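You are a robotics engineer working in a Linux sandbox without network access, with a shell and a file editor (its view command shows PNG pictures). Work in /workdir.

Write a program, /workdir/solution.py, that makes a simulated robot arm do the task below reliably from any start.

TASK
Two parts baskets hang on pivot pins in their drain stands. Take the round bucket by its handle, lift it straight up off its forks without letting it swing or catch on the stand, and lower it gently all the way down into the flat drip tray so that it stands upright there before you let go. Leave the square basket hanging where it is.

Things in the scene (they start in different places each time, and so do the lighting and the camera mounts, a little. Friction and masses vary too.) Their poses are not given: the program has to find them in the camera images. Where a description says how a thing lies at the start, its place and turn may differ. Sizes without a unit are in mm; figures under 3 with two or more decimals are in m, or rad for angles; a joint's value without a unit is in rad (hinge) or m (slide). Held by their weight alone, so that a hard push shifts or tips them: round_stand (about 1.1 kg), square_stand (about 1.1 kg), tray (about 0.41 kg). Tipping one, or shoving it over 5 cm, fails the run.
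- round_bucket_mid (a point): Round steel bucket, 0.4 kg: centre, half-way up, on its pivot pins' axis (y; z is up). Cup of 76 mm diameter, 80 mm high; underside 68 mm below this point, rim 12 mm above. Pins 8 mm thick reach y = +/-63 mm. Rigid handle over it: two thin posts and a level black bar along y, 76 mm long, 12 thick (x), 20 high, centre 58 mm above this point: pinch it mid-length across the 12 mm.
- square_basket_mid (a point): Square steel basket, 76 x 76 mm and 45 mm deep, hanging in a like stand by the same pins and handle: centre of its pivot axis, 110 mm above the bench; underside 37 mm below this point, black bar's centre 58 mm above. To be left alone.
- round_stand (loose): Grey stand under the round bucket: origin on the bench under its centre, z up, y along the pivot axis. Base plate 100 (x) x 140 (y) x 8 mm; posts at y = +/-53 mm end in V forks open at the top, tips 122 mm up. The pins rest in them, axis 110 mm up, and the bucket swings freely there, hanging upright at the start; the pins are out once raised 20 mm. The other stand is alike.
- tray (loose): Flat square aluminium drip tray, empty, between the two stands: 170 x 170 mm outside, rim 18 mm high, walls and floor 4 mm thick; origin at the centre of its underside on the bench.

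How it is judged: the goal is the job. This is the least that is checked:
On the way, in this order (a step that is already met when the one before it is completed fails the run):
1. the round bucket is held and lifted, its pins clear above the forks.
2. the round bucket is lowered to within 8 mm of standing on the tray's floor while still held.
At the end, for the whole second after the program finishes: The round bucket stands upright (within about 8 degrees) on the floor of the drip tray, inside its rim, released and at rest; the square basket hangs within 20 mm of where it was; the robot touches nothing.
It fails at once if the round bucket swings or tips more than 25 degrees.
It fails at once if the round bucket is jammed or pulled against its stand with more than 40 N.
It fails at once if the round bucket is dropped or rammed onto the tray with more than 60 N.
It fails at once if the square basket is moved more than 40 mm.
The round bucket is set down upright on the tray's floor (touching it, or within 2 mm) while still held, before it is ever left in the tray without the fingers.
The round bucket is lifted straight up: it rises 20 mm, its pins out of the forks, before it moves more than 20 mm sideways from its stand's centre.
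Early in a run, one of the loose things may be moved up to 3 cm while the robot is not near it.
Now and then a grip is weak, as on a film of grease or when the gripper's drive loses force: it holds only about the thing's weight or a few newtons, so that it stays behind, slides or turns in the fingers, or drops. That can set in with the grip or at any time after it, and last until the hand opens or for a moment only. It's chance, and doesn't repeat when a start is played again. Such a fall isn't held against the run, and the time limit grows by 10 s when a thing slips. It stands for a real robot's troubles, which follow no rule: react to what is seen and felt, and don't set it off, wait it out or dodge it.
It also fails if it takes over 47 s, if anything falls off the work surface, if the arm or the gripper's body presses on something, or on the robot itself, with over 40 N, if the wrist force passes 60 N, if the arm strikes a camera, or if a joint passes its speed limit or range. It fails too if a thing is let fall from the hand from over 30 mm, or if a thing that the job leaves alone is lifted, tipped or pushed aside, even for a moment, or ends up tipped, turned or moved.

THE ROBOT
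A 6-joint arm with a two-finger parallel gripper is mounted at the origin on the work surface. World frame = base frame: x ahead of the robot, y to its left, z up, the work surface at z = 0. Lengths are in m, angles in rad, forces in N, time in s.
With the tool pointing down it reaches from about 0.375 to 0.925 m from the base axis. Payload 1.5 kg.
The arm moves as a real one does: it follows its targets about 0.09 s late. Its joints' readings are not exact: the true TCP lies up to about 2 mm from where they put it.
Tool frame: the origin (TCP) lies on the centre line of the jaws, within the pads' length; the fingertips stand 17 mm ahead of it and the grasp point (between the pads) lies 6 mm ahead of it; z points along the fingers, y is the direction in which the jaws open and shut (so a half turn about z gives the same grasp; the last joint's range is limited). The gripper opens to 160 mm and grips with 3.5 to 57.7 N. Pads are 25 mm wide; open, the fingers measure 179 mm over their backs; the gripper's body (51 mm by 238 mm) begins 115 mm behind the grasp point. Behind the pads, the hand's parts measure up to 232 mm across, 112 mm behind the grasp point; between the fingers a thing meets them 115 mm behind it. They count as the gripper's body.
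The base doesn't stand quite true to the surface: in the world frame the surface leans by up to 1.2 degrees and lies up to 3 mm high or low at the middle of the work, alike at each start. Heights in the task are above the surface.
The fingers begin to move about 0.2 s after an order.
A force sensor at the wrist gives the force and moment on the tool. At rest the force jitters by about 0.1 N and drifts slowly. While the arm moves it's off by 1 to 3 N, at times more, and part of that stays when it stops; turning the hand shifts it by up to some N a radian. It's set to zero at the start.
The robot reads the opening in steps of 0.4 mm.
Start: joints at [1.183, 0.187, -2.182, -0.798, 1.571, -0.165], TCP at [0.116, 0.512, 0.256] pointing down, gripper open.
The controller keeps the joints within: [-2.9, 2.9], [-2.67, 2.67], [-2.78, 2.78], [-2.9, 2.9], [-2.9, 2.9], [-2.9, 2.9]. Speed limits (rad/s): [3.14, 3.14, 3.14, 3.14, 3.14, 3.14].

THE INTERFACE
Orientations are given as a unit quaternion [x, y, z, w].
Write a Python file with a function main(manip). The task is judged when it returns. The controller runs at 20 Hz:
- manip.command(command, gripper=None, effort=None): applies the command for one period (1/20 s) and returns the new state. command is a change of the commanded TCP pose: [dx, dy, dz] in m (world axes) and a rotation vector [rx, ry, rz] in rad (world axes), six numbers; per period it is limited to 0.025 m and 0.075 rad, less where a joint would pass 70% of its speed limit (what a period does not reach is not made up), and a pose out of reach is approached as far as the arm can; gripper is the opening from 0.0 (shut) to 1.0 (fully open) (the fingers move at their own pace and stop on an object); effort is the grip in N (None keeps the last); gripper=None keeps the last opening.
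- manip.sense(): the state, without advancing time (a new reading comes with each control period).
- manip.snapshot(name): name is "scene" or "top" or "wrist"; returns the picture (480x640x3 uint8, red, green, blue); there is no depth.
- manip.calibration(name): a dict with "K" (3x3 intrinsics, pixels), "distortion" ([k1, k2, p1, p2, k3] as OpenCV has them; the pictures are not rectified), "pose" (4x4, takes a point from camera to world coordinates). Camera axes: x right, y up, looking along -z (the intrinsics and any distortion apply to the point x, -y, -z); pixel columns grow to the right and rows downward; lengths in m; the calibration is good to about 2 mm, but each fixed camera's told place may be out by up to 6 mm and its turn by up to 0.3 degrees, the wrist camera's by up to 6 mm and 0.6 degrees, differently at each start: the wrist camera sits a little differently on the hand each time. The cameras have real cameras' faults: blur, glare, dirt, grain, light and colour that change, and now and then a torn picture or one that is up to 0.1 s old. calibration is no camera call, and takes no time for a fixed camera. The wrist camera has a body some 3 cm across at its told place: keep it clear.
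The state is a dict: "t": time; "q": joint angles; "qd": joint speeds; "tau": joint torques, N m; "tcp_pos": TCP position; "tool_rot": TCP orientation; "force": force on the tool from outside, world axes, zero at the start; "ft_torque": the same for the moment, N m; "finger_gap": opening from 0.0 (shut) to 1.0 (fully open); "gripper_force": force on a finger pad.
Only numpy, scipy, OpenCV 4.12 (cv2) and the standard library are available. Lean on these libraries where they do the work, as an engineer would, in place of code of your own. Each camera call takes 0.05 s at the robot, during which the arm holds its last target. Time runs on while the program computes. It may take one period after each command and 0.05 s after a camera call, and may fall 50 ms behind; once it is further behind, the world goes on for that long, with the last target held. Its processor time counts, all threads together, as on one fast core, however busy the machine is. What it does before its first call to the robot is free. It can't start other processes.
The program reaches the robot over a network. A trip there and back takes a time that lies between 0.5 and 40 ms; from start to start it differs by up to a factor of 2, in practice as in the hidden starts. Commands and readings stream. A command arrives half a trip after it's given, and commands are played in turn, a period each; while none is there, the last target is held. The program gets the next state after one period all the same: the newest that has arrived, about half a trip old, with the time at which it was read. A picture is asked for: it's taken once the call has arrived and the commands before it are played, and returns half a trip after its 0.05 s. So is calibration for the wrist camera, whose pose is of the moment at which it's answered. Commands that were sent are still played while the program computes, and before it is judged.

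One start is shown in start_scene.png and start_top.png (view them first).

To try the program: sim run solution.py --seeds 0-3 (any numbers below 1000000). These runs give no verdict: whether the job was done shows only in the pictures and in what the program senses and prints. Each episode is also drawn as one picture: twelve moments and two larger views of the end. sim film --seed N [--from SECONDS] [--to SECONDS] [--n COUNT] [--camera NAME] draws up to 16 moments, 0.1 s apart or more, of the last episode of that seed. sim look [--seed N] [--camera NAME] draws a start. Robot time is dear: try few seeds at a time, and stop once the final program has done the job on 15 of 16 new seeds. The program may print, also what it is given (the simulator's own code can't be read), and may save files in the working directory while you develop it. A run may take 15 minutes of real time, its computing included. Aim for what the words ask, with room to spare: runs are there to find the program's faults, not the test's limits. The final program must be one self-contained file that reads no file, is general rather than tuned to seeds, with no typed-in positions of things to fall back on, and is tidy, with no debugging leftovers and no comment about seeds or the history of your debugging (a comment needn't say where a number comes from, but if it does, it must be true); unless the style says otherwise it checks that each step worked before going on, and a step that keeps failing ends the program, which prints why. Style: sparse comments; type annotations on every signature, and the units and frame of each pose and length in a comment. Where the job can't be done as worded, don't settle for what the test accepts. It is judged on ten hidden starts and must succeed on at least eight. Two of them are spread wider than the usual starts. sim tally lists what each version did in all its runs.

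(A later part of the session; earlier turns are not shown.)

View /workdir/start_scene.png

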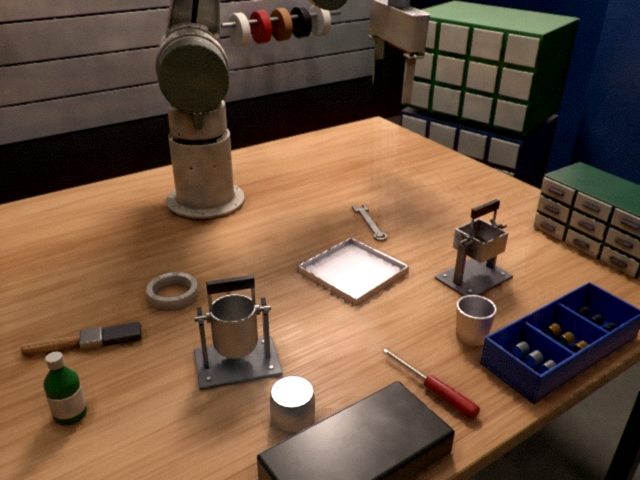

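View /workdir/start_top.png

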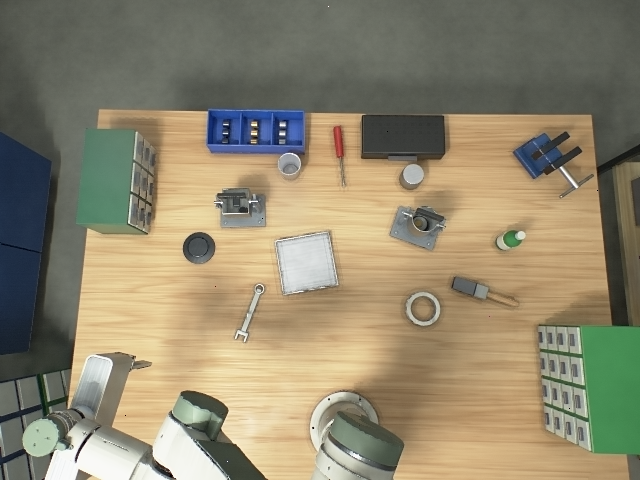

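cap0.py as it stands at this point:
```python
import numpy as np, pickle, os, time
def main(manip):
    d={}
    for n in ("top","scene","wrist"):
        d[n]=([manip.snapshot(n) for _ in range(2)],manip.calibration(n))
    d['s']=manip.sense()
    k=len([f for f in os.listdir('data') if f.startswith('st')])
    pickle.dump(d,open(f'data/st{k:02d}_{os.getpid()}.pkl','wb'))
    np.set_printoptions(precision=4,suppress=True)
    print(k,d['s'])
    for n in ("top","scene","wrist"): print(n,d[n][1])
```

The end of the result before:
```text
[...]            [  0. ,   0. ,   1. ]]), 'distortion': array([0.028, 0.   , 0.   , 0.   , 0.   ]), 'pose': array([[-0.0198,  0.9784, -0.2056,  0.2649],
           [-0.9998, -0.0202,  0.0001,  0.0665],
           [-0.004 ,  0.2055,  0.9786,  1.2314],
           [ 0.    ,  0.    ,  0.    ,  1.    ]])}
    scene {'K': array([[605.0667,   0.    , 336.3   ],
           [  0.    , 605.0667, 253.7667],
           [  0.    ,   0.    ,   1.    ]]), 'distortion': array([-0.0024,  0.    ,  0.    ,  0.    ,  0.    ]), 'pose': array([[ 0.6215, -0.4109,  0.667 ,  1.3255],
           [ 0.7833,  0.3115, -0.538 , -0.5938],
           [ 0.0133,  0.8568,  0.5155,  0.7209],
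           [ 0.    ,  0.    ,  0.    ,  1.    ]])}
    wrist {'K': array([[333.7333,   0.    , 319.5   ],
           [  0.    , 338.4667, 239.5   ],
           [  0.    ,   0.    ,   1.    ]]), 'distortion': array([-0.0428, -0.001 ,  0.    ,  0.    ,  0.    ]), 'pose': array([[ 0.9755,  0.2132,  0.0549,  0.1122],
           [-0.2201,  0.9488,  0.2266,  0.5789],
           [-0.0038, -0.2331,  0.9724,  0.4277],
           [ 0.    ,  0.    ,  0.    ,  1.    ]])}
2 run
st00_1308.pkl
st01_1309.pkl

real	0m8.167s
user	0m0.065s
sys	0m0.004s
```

```bash
cd /workdir; sed -i '/print(/d' cap0.py; sim run cap0.py --seeds 2-11 | grep -c ran; ls data; python3 -c "
import cv2,numpy as np,pickle,glob
D=[pickle.load(open(f,'rb')) for f in sorted(glob.glob('data/st*'))]
im=[d['scene'][0][0][120:440,:,::-1] for d in D]
cv2.imwrite('m.png',np.vstack([np.hstack(im[i:i+3]) for i in range(0,12,3)]))
im=[cv2.resize(d['top'][0][0][150:330,170:530,::-1],None,fx=1.75,fy=1.75,interpolation=cv2.INTER_CUBIC) for d in D]
cv2.imwrite('m2.png',np.vstack([np.hstack(im[i:i+3]) for i in range(0,12,3)]))
"
```

View /workdir/m.png

View /workdir/m2.png

```text
10
st00_1308.pkl
st01_1309.pkl
st02_1920.pkl
st03_1916.pkl
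st04_1915.pkl
st05_1914.pkl
st06_3074.pkl
st07_3077.pkl
st08_3083.pkl
st09_3080.pkl
st10_3824.pkl
st11_4287.pkl
```

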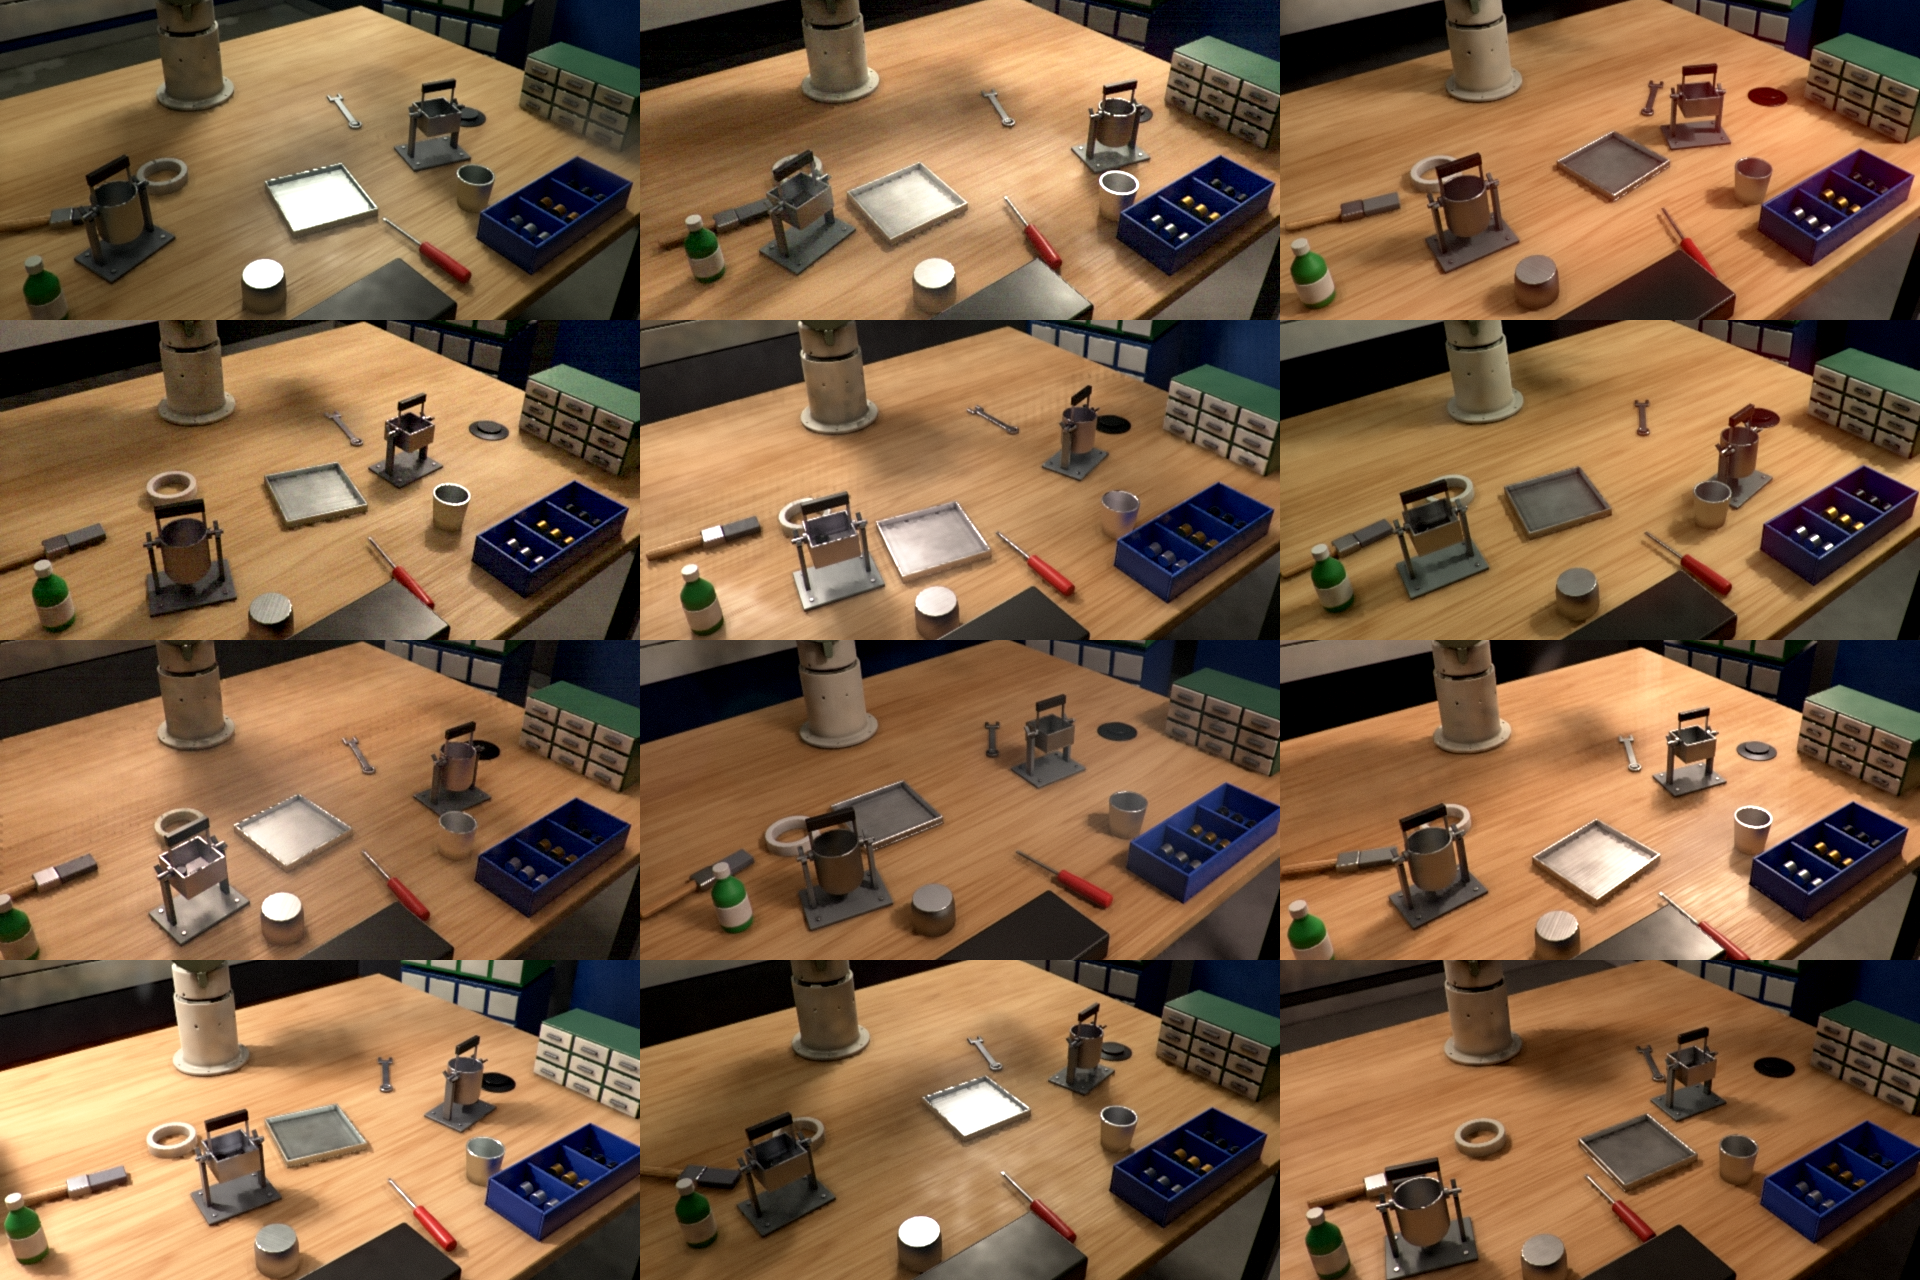

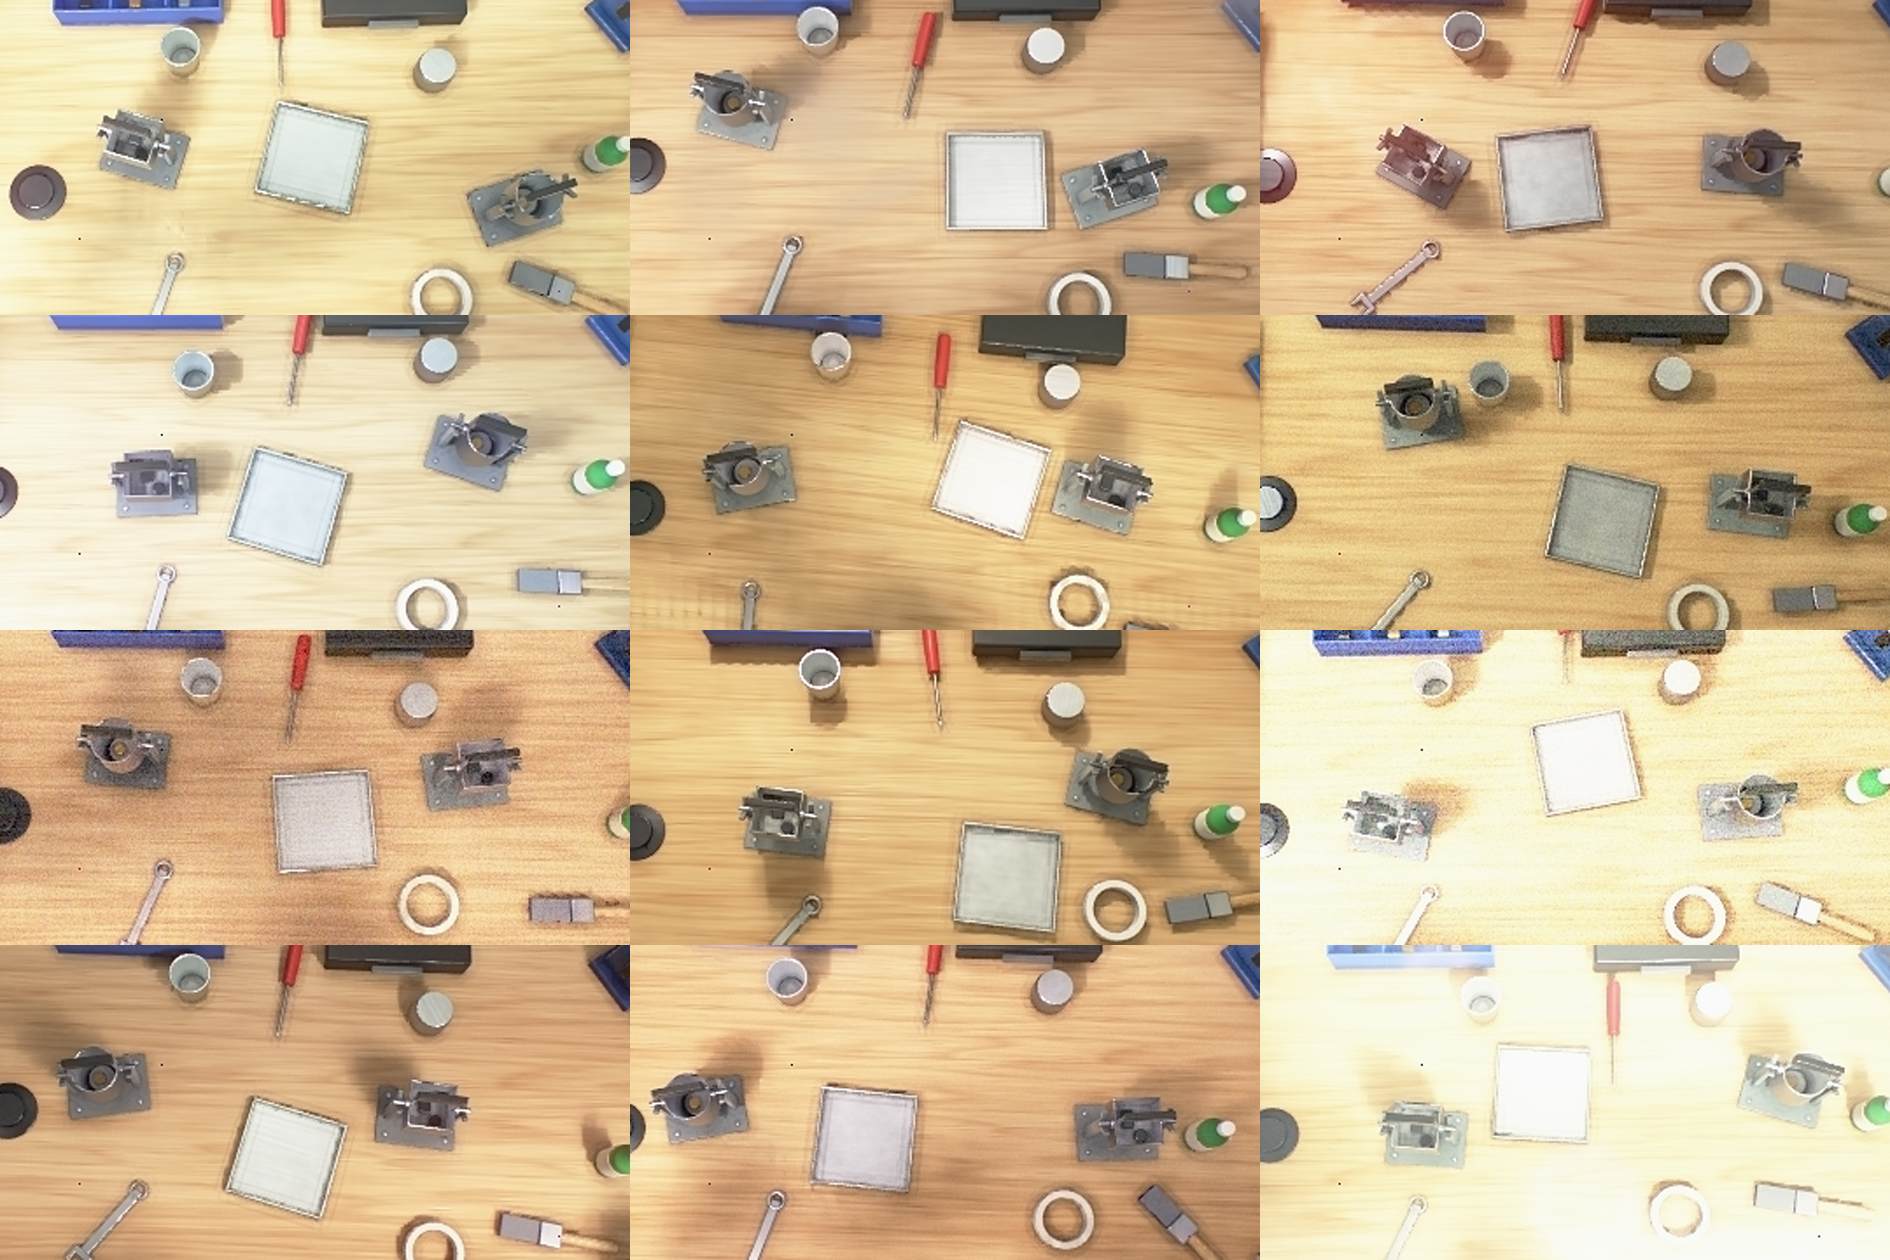

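```bash
cd /workdir; cat > vis.py <<'E'
from __future__ import annotations

from dataclasses import dataclass, replace
from typing import Any, Callable, Sequence

import cv2
import numpy as np
from scipy import ndimage
from scipy.optimize import least_squares
from scipy.spatial.transform import Rotation

Array = np.ndarray
cv2.setNumThreads(1)


def pose_of(position: Sequence[float], rotvec: Sequence[float] = (0, 0, 0)) -> Array:
    pose = np.eye(4)
    pose[:3, :3] = Rotation.from_rotvec(rotvec).as_matrix()
    pose[:3, 3] = position
    return pose


def apply(pose: Array, points: Array) -> Array:
    return points @ pose[:3, :3].T + pose[:3, 3]


def yaw_of(pose: Array) -> float:
    return float(np.arctan2(pose[1, 0], pose[0, 0]))


@dataclass
class Prism:
    outline: Array
    z0: float
    z1: float

    def normals(self) -> Array:
        side = np.roll(self.outline, -1, 0) - self.outline
        return side[:, ::-1] * [1, -1] / np.linalg.norm(side, axis=1, keepdims=True)

    def edges(self, eye: Array) -> list[tuple[Array, Array]]:
        low, high = (np.c_[self.outline, np.full(len(self.outline), z)] for z in (self.z0, self.z1))
        facing = np.sum(self.normals() * (eye[:2] - self.outline), axis=1) > 0
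        upright = (facing != np.roll(facing, 1)) | (len(self.outline) == 4)
        return [*zip(low, np.roll(low, -1, 0)), *zip(high, np.roll(high, -1, 0)), *zip(low[upright], high[upright])]

    def hides(self, points: Array, eye: Array) -> Array:
        side = self.normals()
        normal = np.vstack([np.c_[side, np.zeros(len(side))], [0, 0, 1], [0, 0, -1]])
        offset = np.r_[np.sum(side * self.outline, axis=1), self.z1, -self.z0] - 2e-4
        rate = (eye - points) @ normal.T + 1e-12
        cross = (offset - points @ normal.T) / rate
        return np.where(rate < 0, cross, 0).max(1).clip(0) < np.where(rate > 0, cross, 1).min(1)


def box(dx: float, dy: float, z0: float, z1: float, x: float = 0.0, y: float = 0.0) -> Prism:
    return Prism(np.array([[-1, -1], [1, -1], [1, 1], [-1, 1]]) * [dx / 2, dy / 2] + [x, y], z0, z1)


def cylinder(radius: float, z0: float, z1: float) -> Prism:
    angle = np.linspace(0, 2 * np.pi, 32, endpoint=False)
    return Prism(radius * np.c_[np.cos(angle), np.sin(angle)], z0, z1)


def visible_edges(model: list[Prism], eye: Array, step: float) -> tuple[Array, Array]:
    start, end = np.array([edge for prism in model for edge in prism.edges(eye)]).transpose(1, 0, 2)
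    length = np.linalg.norm(end - start, axis=1)
    along = np.arange(step / 2, length.sum(), step)
    index = np.searchsorted(np.cumsum(length), along)
    tangents = ((end - start) / length[:, None])[index]
    points = end[index] - tangents * (np.cumsum(length)[index] - along)[:, None]
    seen = ~np.any([prism.hides(points, eye) for prism in model], axis=0)
    return points[seen], tangents[seen]


BAR = [box(0.012, 0.076, 0.158, 0.178)]
STAND = [box(0.100, 0.140, 0.0, 0.008), *(box(0.014, 0.010, 0.008, 0.104, y=y) for y in (-0.053, 0.053))]
BUCKET = BAR + [cylinder(0.038, 0.042, 0.122)]
BASKET = BAR + [box(0.076, 0.076, 0.073, 0.118)]
TRAY = [*(box(0.170, 0.004, 0.0, 0.018, y=s) for s in (-0.083, 0.083)),
        *(box(0.004, 0.170, 0.0, 0.018, x=s) for s in (-0.083, 0.083))]


def edge_field(image: Array, blur: float, floor: float = 2.0) -> Array:
    smooth = cv2.GaussianBlur(image.astype(np.float32), (0, 0), blur)
    gx, gy = cv2.Sobel(smooth, -1, 1, 0), cv2.Sobel(smooth, -1, 0, 1)
    xx, yy, xy = (cv2.transform(p, np.ones((1, 3))) for p in (gx * gx, gy * gy, gx * gy))
    energy = xx + yy
    soft = floor ** 2 * max(float(np.median(energy[::4, ::4])), 100.0)
    return np.dstack([xx - yy, 2 * xy]) / (energy + soft)[..., None]


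@dataclass
class View:
    image: Array
    K: Array
    distortion: Array
    pose: Array

    def project(self, points: Array) -> Array:
        local = apply(np.linalg.inv(self.pose), points) * [1, -1, -1]
        return cv2.projectPoints(local, np.zeros(3), np.zeros(3), self.K, self.distortion)[0][:, 0]


CELL = 0.004
AREA = np.array([[0.2, -0.7], [1.0, 0.7]])


def outline_scores(view: View, size: tuple[float, float], z: float, yaws: Array) -> Array:
    xs, ys = (np.arange(lo, hi, CELL) for lo, hi in AREA.T)
    grid = np.stack(np.meshgrid(xs[::5], ys[::5], [z]), -1)[:, :, 0]
    pixels = view.project(grid.reshape(-1, 3)).reshape(*grid.shape[:2], 2).astype(np.float32)
    pixels = cv2.warpAffine(pixels, np.array([[5., 0, 0], [0, 5, 0]]), (len(xs), len(ys)), borderMode=cv2.BORDER_REPLICATE)
    plan = cv2.remap(cv2.GaussianBlur(view.image, (0, 0), 0.7), pixels, None, cv2.INTER_LINEAR, borderMode=cv2.BORDER_REPLICATE)
    field = edge_field(plan, 0.6, 3.0)
    fa, fb = cv2.split(field)
    half = int(np.hypot(*size) / 2 / CELL) + 2
    corners = box(*size, 0, 0).outline
    scores = []
    for yaw in yaws:
        turned = corners @ pose_of((0, 0, 0), (0, 0, yaw))[:2, :2].T / CELL + half
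        kernel = np.zeros((2 * half + 1,) * 2, np.float32)
        for k in range(4):
            for x, y in np.rint(np.linspace(turned[k], turned[(k + 1) % 4], 40)).astype(int):
                kernel[y, x] += (1 if k % 2 else -1) / 160
        scores.append(cv2.filter2D(fa * np.float32(np.cos(2 * yaw)) + fb * np.float32(np.sin(2 * yaw)), -1, kernel))
    return np.array(scores)


def candidates(views, size, z, yaws, count):
    maps = [outline_scores(v, size, z, yaws) for v in views]
    total = sum(np.array([cv2.dilate(m, np.ones((5, 5))) for m in mp]) for mp in maps)
    best = total.max(0)
    out = []
    for _ in range(count):
        r, c = np.unravel_index(best.argmax(), best.shape)
        k = total[:, r, c].argmax()
        out.append((AREA[0, 0] + c * CELL, AREA[0, 1] + r * CELL, yaws[k], best[r, c], [mp[k, max(r-2,0):r+3, max(c-2,0):c+3].max() for mp in maps]))
        cv2.circle(best, (int(c), int(r)), 12, -1, -1)
    return out
E
cat > t1.py <<'E'
from vis import *
import pickle,glob,time
np.set_printoptions(precision=3,suppress=True)
for f in sorted(glob.glob('data/st*')):
    d=pickle.load(open(f,'rb'))
    vs=[View(d[n][0][0],d[n][1]['K'],d[n][1]['distortion'],d[n][1]['pose']) for n in('top','scene')]
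    t=time.process_time()
    a=candidates(vs,(.1,.14),.006,np.radians(np.arange(-90,90,5)),5)
    b=candidates(vs,(.168,.168),.012,np.radians(np.arange(-45,45,3)),3)
    print(f,time.process_time()-t)
    for c in a+b: print('   ',np.array([c[0],c[1],np.degrees(c[2]),c[3],*c[4]]))
E
python3 t1.py
```

```text
data/st00_1308.pkl 0.7592686549999998
    [ 0.556 -0.052 75.     1.032  0.395  0.637]
    [ 0.572  0.    75.     0.995  0.362  0.633]
    [  0.588   0.272 -20.      0.977   0.516   0.462]
    [ 0.476 -0.372 15.     0.97   0.499  0.472]
    [  0.9     0.184 -90.      0.796   0.584   0.212]
    [  0.564  -0.02  -15.      1.314   0.573   0.741]
    [  0.608  -0.04  -18.      0.822   0.172   0.65 ]
    [ 0.868 -0.116  0.     0.817  0.405  0.411]
data/st01_1309.pkl 0.6420833880000001
    [  0.508  -0.104 -90.      0.951   0.391   0.56 ]
    [0.916 0.016 0.    0.907 0.576 0.332]
    [  0.504  -0.152 -90.      0.896   0.383   0.514]
    [ 0.504 -0.316 15.     0.77   0.42   0.349]
    [  0.856   0.488 -85.      0.746   0.374   0.372]
    [ 0.516 -0.12   0.     1.463  0.659  0.804]
    [0.884 0.212 0.    0.764 0.252 0.513]
    [0.884 0.36  0.    0.737 0.335 0.402]
data/st02_1920.pkl 0.622710981
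    [  0.524   0.248 -25.      1.142   0.54    0.602]
    [ 0.54  -0.308 -5.     0.952  0.423  0.53 ]
    [  0.496   0.064 -80.      0.809   0.427   0.382]
    [  0.872   0.324 -90.      0.803   0.273   0.529]
    [  0.876   0.128 -85.      0.802   0.257   0.545]
    [0.504 0.032 9.    1.367 0.696 0.671]
    [0.884 0.348 0.    0.957 0.554 0.403]
    [ 0.876 -0.116 -3.     0.896  0.393  0.503]
data/st03_1916.pkl 0.606560166
    [  0.588  -0.316 -20.      0.969   0.502   0.467]
    [ 0.48  -0.02  75.     0.928  0.359  0.568]
    [ 0.504  0.028 75.     0.924  0.344  0.58 ]
    [0.912 0.008 0.    0.9   0.57  0.33 ]
    [0.532 0.236 5.    0.873 0.546 0.327]
    [  0.488   0.012 -18.      1.464   0.674   0.79 ]
    [0.884 0.212 0.    0.914 0.414 0.5  ]
    [0.888 0.36  0.    0.852 0.438 0.413]
data/st04_1915.pkl 0.6065986729999997
    [ 0.56  -0.128 75.     0.948  0.361  0.586]
    [  0.556  -0.284 -10.      0.909   0.295   0.614]
    [ 0.576 -0.064 75.     0.853  0.329  0.525]
    [  0.888   0.072 -90.      0.783   0.391   0.392]
    [  0.368  -0.24  -15.      0.72    0.234   0.485]
    [  0.564  -0.096 -12.      1.365   0.646   0.72 ]
    [0.876 0.208 0.    0.88  0.34  0.541]
    [0.876 0.364 0.    0.776 0.395 0.38 ]
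data/st05_1914.pkl 0.60877553
    [ 0.512 -0.352 -5.     0.9    0.315  0.585]
    [ 0.66   0.244 10.     0.78   0.427  0.353]
    [  0.896   0.128 -90.      0.74    0.293   0.446]
    [ 0.484 -0.056 80.     0.701  0.328  0.372]
    [  0.9     0.072 -90.      0.698   0.268   0.43 ]
    [  0.472  -0.088 -12.      1.313   0.609   0.705]
    [ 0.88  -0.14   0.     0.755  0.44   0.315]
    [0.864 0.216 0.    0.699 0.142 0.557]
data/st06_3074.pkl 0.6143290060000002
    [  0.508  -0.084 -85.      0.915   0.34    0.575]
    [ 0.588 -0.3    5.     0.806  0.389  0.417]
    [0.912 0.052 0.    0.783 0.343 0.44 ]
    [  0.9     0.176 -90.      0.777   0.527   0.25 ]
    [  0.504  -0.032 -85.      0.769   0.331   0.438]
    [ 0.508 -0.056  3.     1.035  0.45   0.585]
    [0.88  0.212 0.    0.891 0.379 0.512]
    [0.88  0.364 0.    0.728 0.348 0.38 ]
data/st07_3077.pkl 0.6069777460000001
    [  0.568  -0.3   -15.      0.905   0.402   0.503]
    [ 0.4   -0.092 85.     0.864  0.383  0.482]
    [  0.896   0.176 -90.      0.856   0.582   0.273]
    [  0.488   0.26  -10.      0.832   0.421   0.411]
    [ 0.444 -0.116 -5.     0.812  0.364  0.448]
    [ 0.404 -0.116 -3.     1.203  0.619  0.584]
    [0.884 0.208 3.    0.912 0.371 0.541]
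    [0.88  0.36  0.    0.869 0.434 0.435]
data/st08_3083.pkl 0.6023283450000001
    [0.916 0.056 0.    1.026 0.528 0.498]
    [ 0.64  -0.052 10.     0.96   0.341  0.619]
    [ 0.588 -0.06  10.     0.953  0.367  0.586]
    [ 0.516 -0.324  5.     0.872  0.38   0.491]
    [  0.608  -0.016 -80.      0.812   0.317   0.495]
    [ 0.608 -0.052  9.     1.501  0.644  0.857]
    [0.884 0.04  0.    0.776 0.441 0.335]
    [0.884 0.216 0.    0.775 0.258 0.517]
data/st09_3080.pkl 0.5906602190000001
    [ 0.552 -0.228 -5.     1.006  0.436  0.57 ]
    [ 0.596  0.316 10.     0.943  0.415  0.528]
    [ 0.46  -0.024 75.     0.852  0.373  0.479]
    [ 0.476  0.028 75.     0.822  0.375  0.448]
    [  0.9     0.176 -90.      0.753   0.511   0.242]
    [  0.468   0.008 -15.      1.278   0.656   0.622]
    [  0.516   0.    -15.      0.802   0.281   0.521]
    [0.884 0.204 0.    0.783 0.287 0.496]
data/st10_3824.pkl 0.5895627209999992
    [ 0.472  0.076 85.     0.926  0.339  0.587]
    [ 0.472  0.128 85.     0.916  0.344  0.572]
    [ 0.504 -0.344  5.     0.868  0.37   0.498]
    [ 0.524  0.376 10.     0.866  0.482  0.384]
    [  0.896   0.172 -90.      0.79    0.557   0.233]
    [ 0.472  0.1   -3.     1.313  0.584  0.729]
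    [0.884 0.212 0.    0.816 0.345 0.471]
    [0.88  0.36  0.    0.75  0.382 0.368]
data/st11_4287.pkl 0.5992117370000001
    [ 0.5    0.24  -5.     0.992  0.48   0.512]
    [  0.896   0.18  -90.      0.953   0.676   0.276]
    [  0.576  -0.388 -20.      0.936   0.513   0.423]
    [0.908 0.056 0.    0.834 0.411 0.423]
    [  0.888   0.328 -90.      0.768   0.391   0.377]
    [ 0.572  0.044 -3.     1.267  0.616  0.651]
    [0.876 0.04  0.    0.917 0.519 0.398]
    [0.88  0.208 0.    0.914 0.408 0.506]
```

```bash
cd /workdir; cat >> vis.py <<'E'


def search(view: View, field: Array, model: list[Prism], pose: Array, reach: float, step: float,
           turns: Sequence[float]) -> tuple[float, Array]:
    offsets = np.arange(-reach, reach + step / 2, step)
    shifts = np.stack(np.meshgrid(offsets, offsets), -1).reshape(-1, 2)
    best = (-np.inf, pose)
    points, tangents = visible_edges(model, apply(np.linalg.inv(pose), view.pose[:3, 3]), 0.006)
    for turn in turns:
        turned = pose @ pose_of((0, 0, 0), (0, 0, turn))
        world = apply(turned, points)
        pixels = view.project(world)
        along = view.project(apply(turned, points + 1e-3 * tangents)) - pixels
        weight = np.linalg.norm(along, axis=1)
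        angle = 2 * np.arctan2(along[:, 1], along[:, 0])
        slope = np.array([view.project(world + 1e-3 * axis) - pixels for axis in np.eye(3)[:2]]) / 1e-3
        where = (pixels + np.tensordot(shifts, slope, 1)).astype(np.float32)
        seen = cv2.remap(field, where, None, cv2.INTER_LINEAR)
        scores = -(seen[..., 0] @ (weight * np.cos(angle)) + seen[..., 1] @ (weight * np.sin(angle))) / weight.sum()
        if scores.max() > best[0]:
            best = (float(scores.max()), pose_of((*shifts[scores.argmax()], 0)) @ turned)
    return best

def draw(view, model, pose, img, s=1, col=(0,255,0), step=0.004):
    p,_=visible_edges(model, apply(np.linalg.inv(pose), view.pose[:3, 3]), step)
    for u in view.project(apply(pose,p)): cv2.circle(img,tuple(int(round(v)) for v in (u+.5)*s-.5),1 if s>2 else 0,col,-1)
E
cat > t1.py <<'E'
from vis import *
import pickle,glob,time
np.set_printoptions(precision=3,suppress=True)
tiles=[]
for f in sorted(glob.glob('data/st*')):
    d=pickle.load(open(f,'rb'))
    vs=[View(d[n][0][0],d[n][1]['K'],d[n][1]['distortion'],d[n][1]['pose']) for n in('top','scene')]
    t=time.process_time()
    a=candidates(vs,(.1,.14),.006,np.radians(np.arange(-90,90,5)),25)
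    b=candidates(vs,(.168,.168),.012,np.radians(np.arange(-45,45,3)),1)[0]
    F=[edge_field(v.image,0.9,3) for v in vs]
    res=[]
    for i,c in enumerate(a):
        if np.hypot(c[0]-b[0],c[1]-b[1])<.12: continue
        P=pose_of((c[0],c[1],0),(0,0,c[2]))
        r=[[search(v,fl,STAND+m,P,.016,.002,np.radians([-4,0,4])) for v,fl in zip(vs,F)] for m in (BUCKET,BASKET)]
        s=np.array([[x[0] for x in y] for y in r])
        res.append((s.sum(1).max(),i,c,s,r))
    res.sort(key=lambda x:-x[0])
    print(f,time.process_time()-t)
    for s,i,c,ss,r in res[:4]: print('   ',i,np.array([c[0],c[1],np.degrees(c[2]),s]),ss.ravel(),round(ss[0].sum()-ss[1].sum(),3), (r[ss.sum(1).argmax()][0][1]-r[ss.sum(1).argmax()][1][1])[:2,3])
    img=cv2.resize(vs[1].image[:,:,::-1],None,fx=3,fy=3,interpolation=cv2.INTER_CUBIC)
    for s,i,c,ss,r in res[:2]:
        k=ss.sum(1).argmax(); P=r[k][1][1]
        draw(vs[1],STAND+(BUCKET,BASKET)[k],P,img,3)
        u=(vs[1].project(apply(P,np.array([[0,0,.085]])))[0]*3).astype(int)
        tiles.append(cv2.getRectSubPix(img,(320,400),(float(u[0]),float(u[1]))))
cv2.imwrite('m.png',np.vstack([np.hstack(tiles[i:i+6]) for i in range(0,24,6)]))
E
python3 t1.py
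```

View /workdir/m.png

```text
data/st00_1308.pkl 2.177699479
    2 [  0.588   0.272 -20.      1.077] [0.458 0.547 0.528 0.549] -0.072 [-0.006  0.014]
    3 [ 0.476 -0.372 15.     1.002] [0.524 0.478 0.427 0.394] 0.181 [-0.012  0.014]
    21 [  0.444  -0.336 -75.      0.424] [0.269 0.152 0.282 0.142] -0.003 [-0.012  0.004]
    5 [ 0.852 -0.096  0.     0.396] [0.291 0.105 0.273 0.105] 0.018 [-0.006  0.004]
data/st01_1309.pkl 2.214078947
    3 [ 0.504 -0.316 15.     0.986] [0.467 0.39  0.528 0.458] -0.13 [0.014 0.   ]
    12 [  0.64    0.328 -15.      0.975] [0.426 0.549 0.306 0.433] 0.236 [ 0.018 -0.012]
    6 [0.868 0.368 0.    0.523] [0.319 0.204 0.329 0.158] 0.036 [ 0.026 -0.016]
    8 [ 0.904  0.196 -5.     0.468] [0.31  0.158 0.274 0.193] 0.001 [ 0.004 -0.024]
data/st02_1920.pkl 2.1364156420000002
    0 [  0.524   0.248 -25.      1.041] [0.395 0.514 0.44  0.601] -0.132 [-0.004  0.002]
    1 [ 0.54  -0.308 -5.     1.034] [0.486 0.547 0.384 0.485] 0.165 [ 0.    -0.006]
    20 [ 0.456  0.344 40.     0.372] [0.141 0.223 0.122 0.251] -0.008 [-0.004  0.004]
    23 [0.544 0.644 0.    0.361] [0.258 0.103 0.186 0.043] 0.131 [-0.026 -0.014]
data/st03_1916.pkl 2.1423953770000006
    0 [  0.588  -0.316 -20.      1.123] [0.537 0.586 0.447 0.549] 0.127 [-0.002  0.002]
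    4 [0.532 0.236 5.    1.01 ] [0.446 0.441 0.476 0.535] -0.123 [0.    0.002]
    8 [0.872 0.368 0.    0.536] [0.361 0.175 0.375 0.131] 0.03 [ 0.018 -0.008]
    11 [ 0.332 -0.228 75.     0.443] [0.331 0.112 0.266 0.066] 0.111 [-0.022  0.01 ]
data/st04_1915.pkl 1.9030764180000013
    1 [  0.556  -0.284 -10.      1.08 ] [0.355 0.619 0.394 0.686] -0.106 [0.004 0.   ]
    7 [ 0.532  0.32  15.     0.893] [0.408 0.485 0.328 0.334] 0.23 [ 0.008 -0.004]
    5 [  0.892   0.176 -90.      0.439] [0.261 0.178 0.203 0.167] 0.068 [-0.006 -0.008]
    8 [0.868 0.364 0.    0.434] [0.275 0.159 0.264 0.127] 0.043 [ 0.022 -0.014]
data/st05_1914.pkl 1.323619945999999
    0 [ 0.512 -0.352 -5.     1.021] [0.406 0.547 0.425 0.596] -0.069 [0.006 0.   ]
    1 [ 0.66   0.244 10.     0.868] [0.468 0.4   0.399 0.257] 0.212 [0.012 0.   ]
    5 [0.872 0.368 0.    0.5  ] [0.316 0.184 0.302 0.149] 0.049 [0.028 0.012]
    18 [0.596 0.6   0.    0.463] [0.218 0.245 0.188 0.194] 0.081 [-0.002 -0.006]
data/st06_3074.pkl 1.7235650010000008
    1 [ 0.588 -0.3    5.     0.965] [0.338 0.529 0.338 0.627] -0.098 [ 0.    -0.002]
    6 [ 0.616  0.284 -5.     0.772] [0.35  0.421 0.295 0.285] 0.191 [ 0.    -0.002]
    7 [0.872 0.368 0.    0.408] [0.239 0.168 0.234 0.138] 0.035 [0.014 0.014]
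    3 [  0.9     0.176 -90.      0.352] [0.193 0.159 0.16  0.143] 0.049 [-0.006  0.   ]
data/st07_3077.pkl 1.6888683349999987
    0 [  0.568  -0.3   -15.      0.998] [0.48  0.518 0.401 0.486] 0.11 [ 0.004 -0.006]
    3 [  0.488   0.26  -10.      0.983] [0.383 0.456 0.446 0.537] -0.144 [-0.002 -0.008]
    8 [0.864 0.264 0.    0.461] [0.271 0.19  0.307 0.152] 0.002 [ 0.018 -0.01 ]
    22 [  0.912   0.292 -90.      0.386] [0.237 0.147 0.207 0.178] -0.002 [ 0.018 -0.028]
data/st08_3083.pkl 1.6691084630000006
    3 [ 0.516 -0.324  5.     0.922] [0.34  0.582 0.263 0.492] 0.167 [0.008 0.   ]
    6 [  0.504   0.288 -10.      0.858] [0.237 0.517 0.269 0.589] -0.104 [ 0.012 -0.002]
    5 [0.892 0.196 0.    0.528] [0.307 0.221 0.284 0.219] 0.026 [-0.008  0.008]
    17 [ 0.908  0.264 -5.     0.422] [0.291 0.131 0.282 0.123] 0.016 [-0.004 -0.008]
data/st09_3080.pkl 1.6744009429999984
    0 [ 0.552 -0.228 -5.     1.139] [0.438 0.574 0.483 0.656] -0.127 [-0.01   0.002]
    1 [ 0.596  0.316 10.     1.002] [0.472 0.531 0.401 0.378] 0.224 [-0.014  0.006]
    14 [0.884 0.252 0.    0.512] [0.308 0.204 0.273 0.168] 0.072 [0.016 0.002]
    6 [0.876 0.364 0.    0.46 ] [0.283 0.176 0.278 0.141] 0.04 [ 0.008 -0.004]
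data/st10_3824.pkl 1.6261338730000006
    2 [ 0.504 -0.344  5.     1.019] [0.456 0.458 0.476 0.543] -0.105 [-0.006 -0.002]
    3 [ 0.524  0.376 10.     0.948] [0.456 0.492 0.389 0.355] 0.204 [ 0.    -0.006]
    6 [0.876 0.368 0.    0.514] [0.327 0.187 0.307 0.152] 0.055 [ 0.018 -0.014]
    19 [ 0.86  -0.124  0.     0.404] [0.281 0.116 0.287 0.117] -0.007 [ 0.002 -0.004]
data/st11_4287.pkl 1.658955958
    2 [  0.576  -0.388 -20.      1.175] [0.501 0.675 0.372 0.606] 0.198 [0.002 0.004]
    0 [ 0.5    0.24  -5.     1.068] [0.477 0.463 0.506 0.563] -0.129 [0.    0.002]
    1 [  0.896   0.18  -90.      0.452] [0.265 0.187 0.22  0.17 ] 0.062 [-0.004  0.006]
    7 [ 0.728 -0.164  0.     0.387] [0.263 0.11  0.267 0.12 ] -0.015 [0.014 0.014]
```

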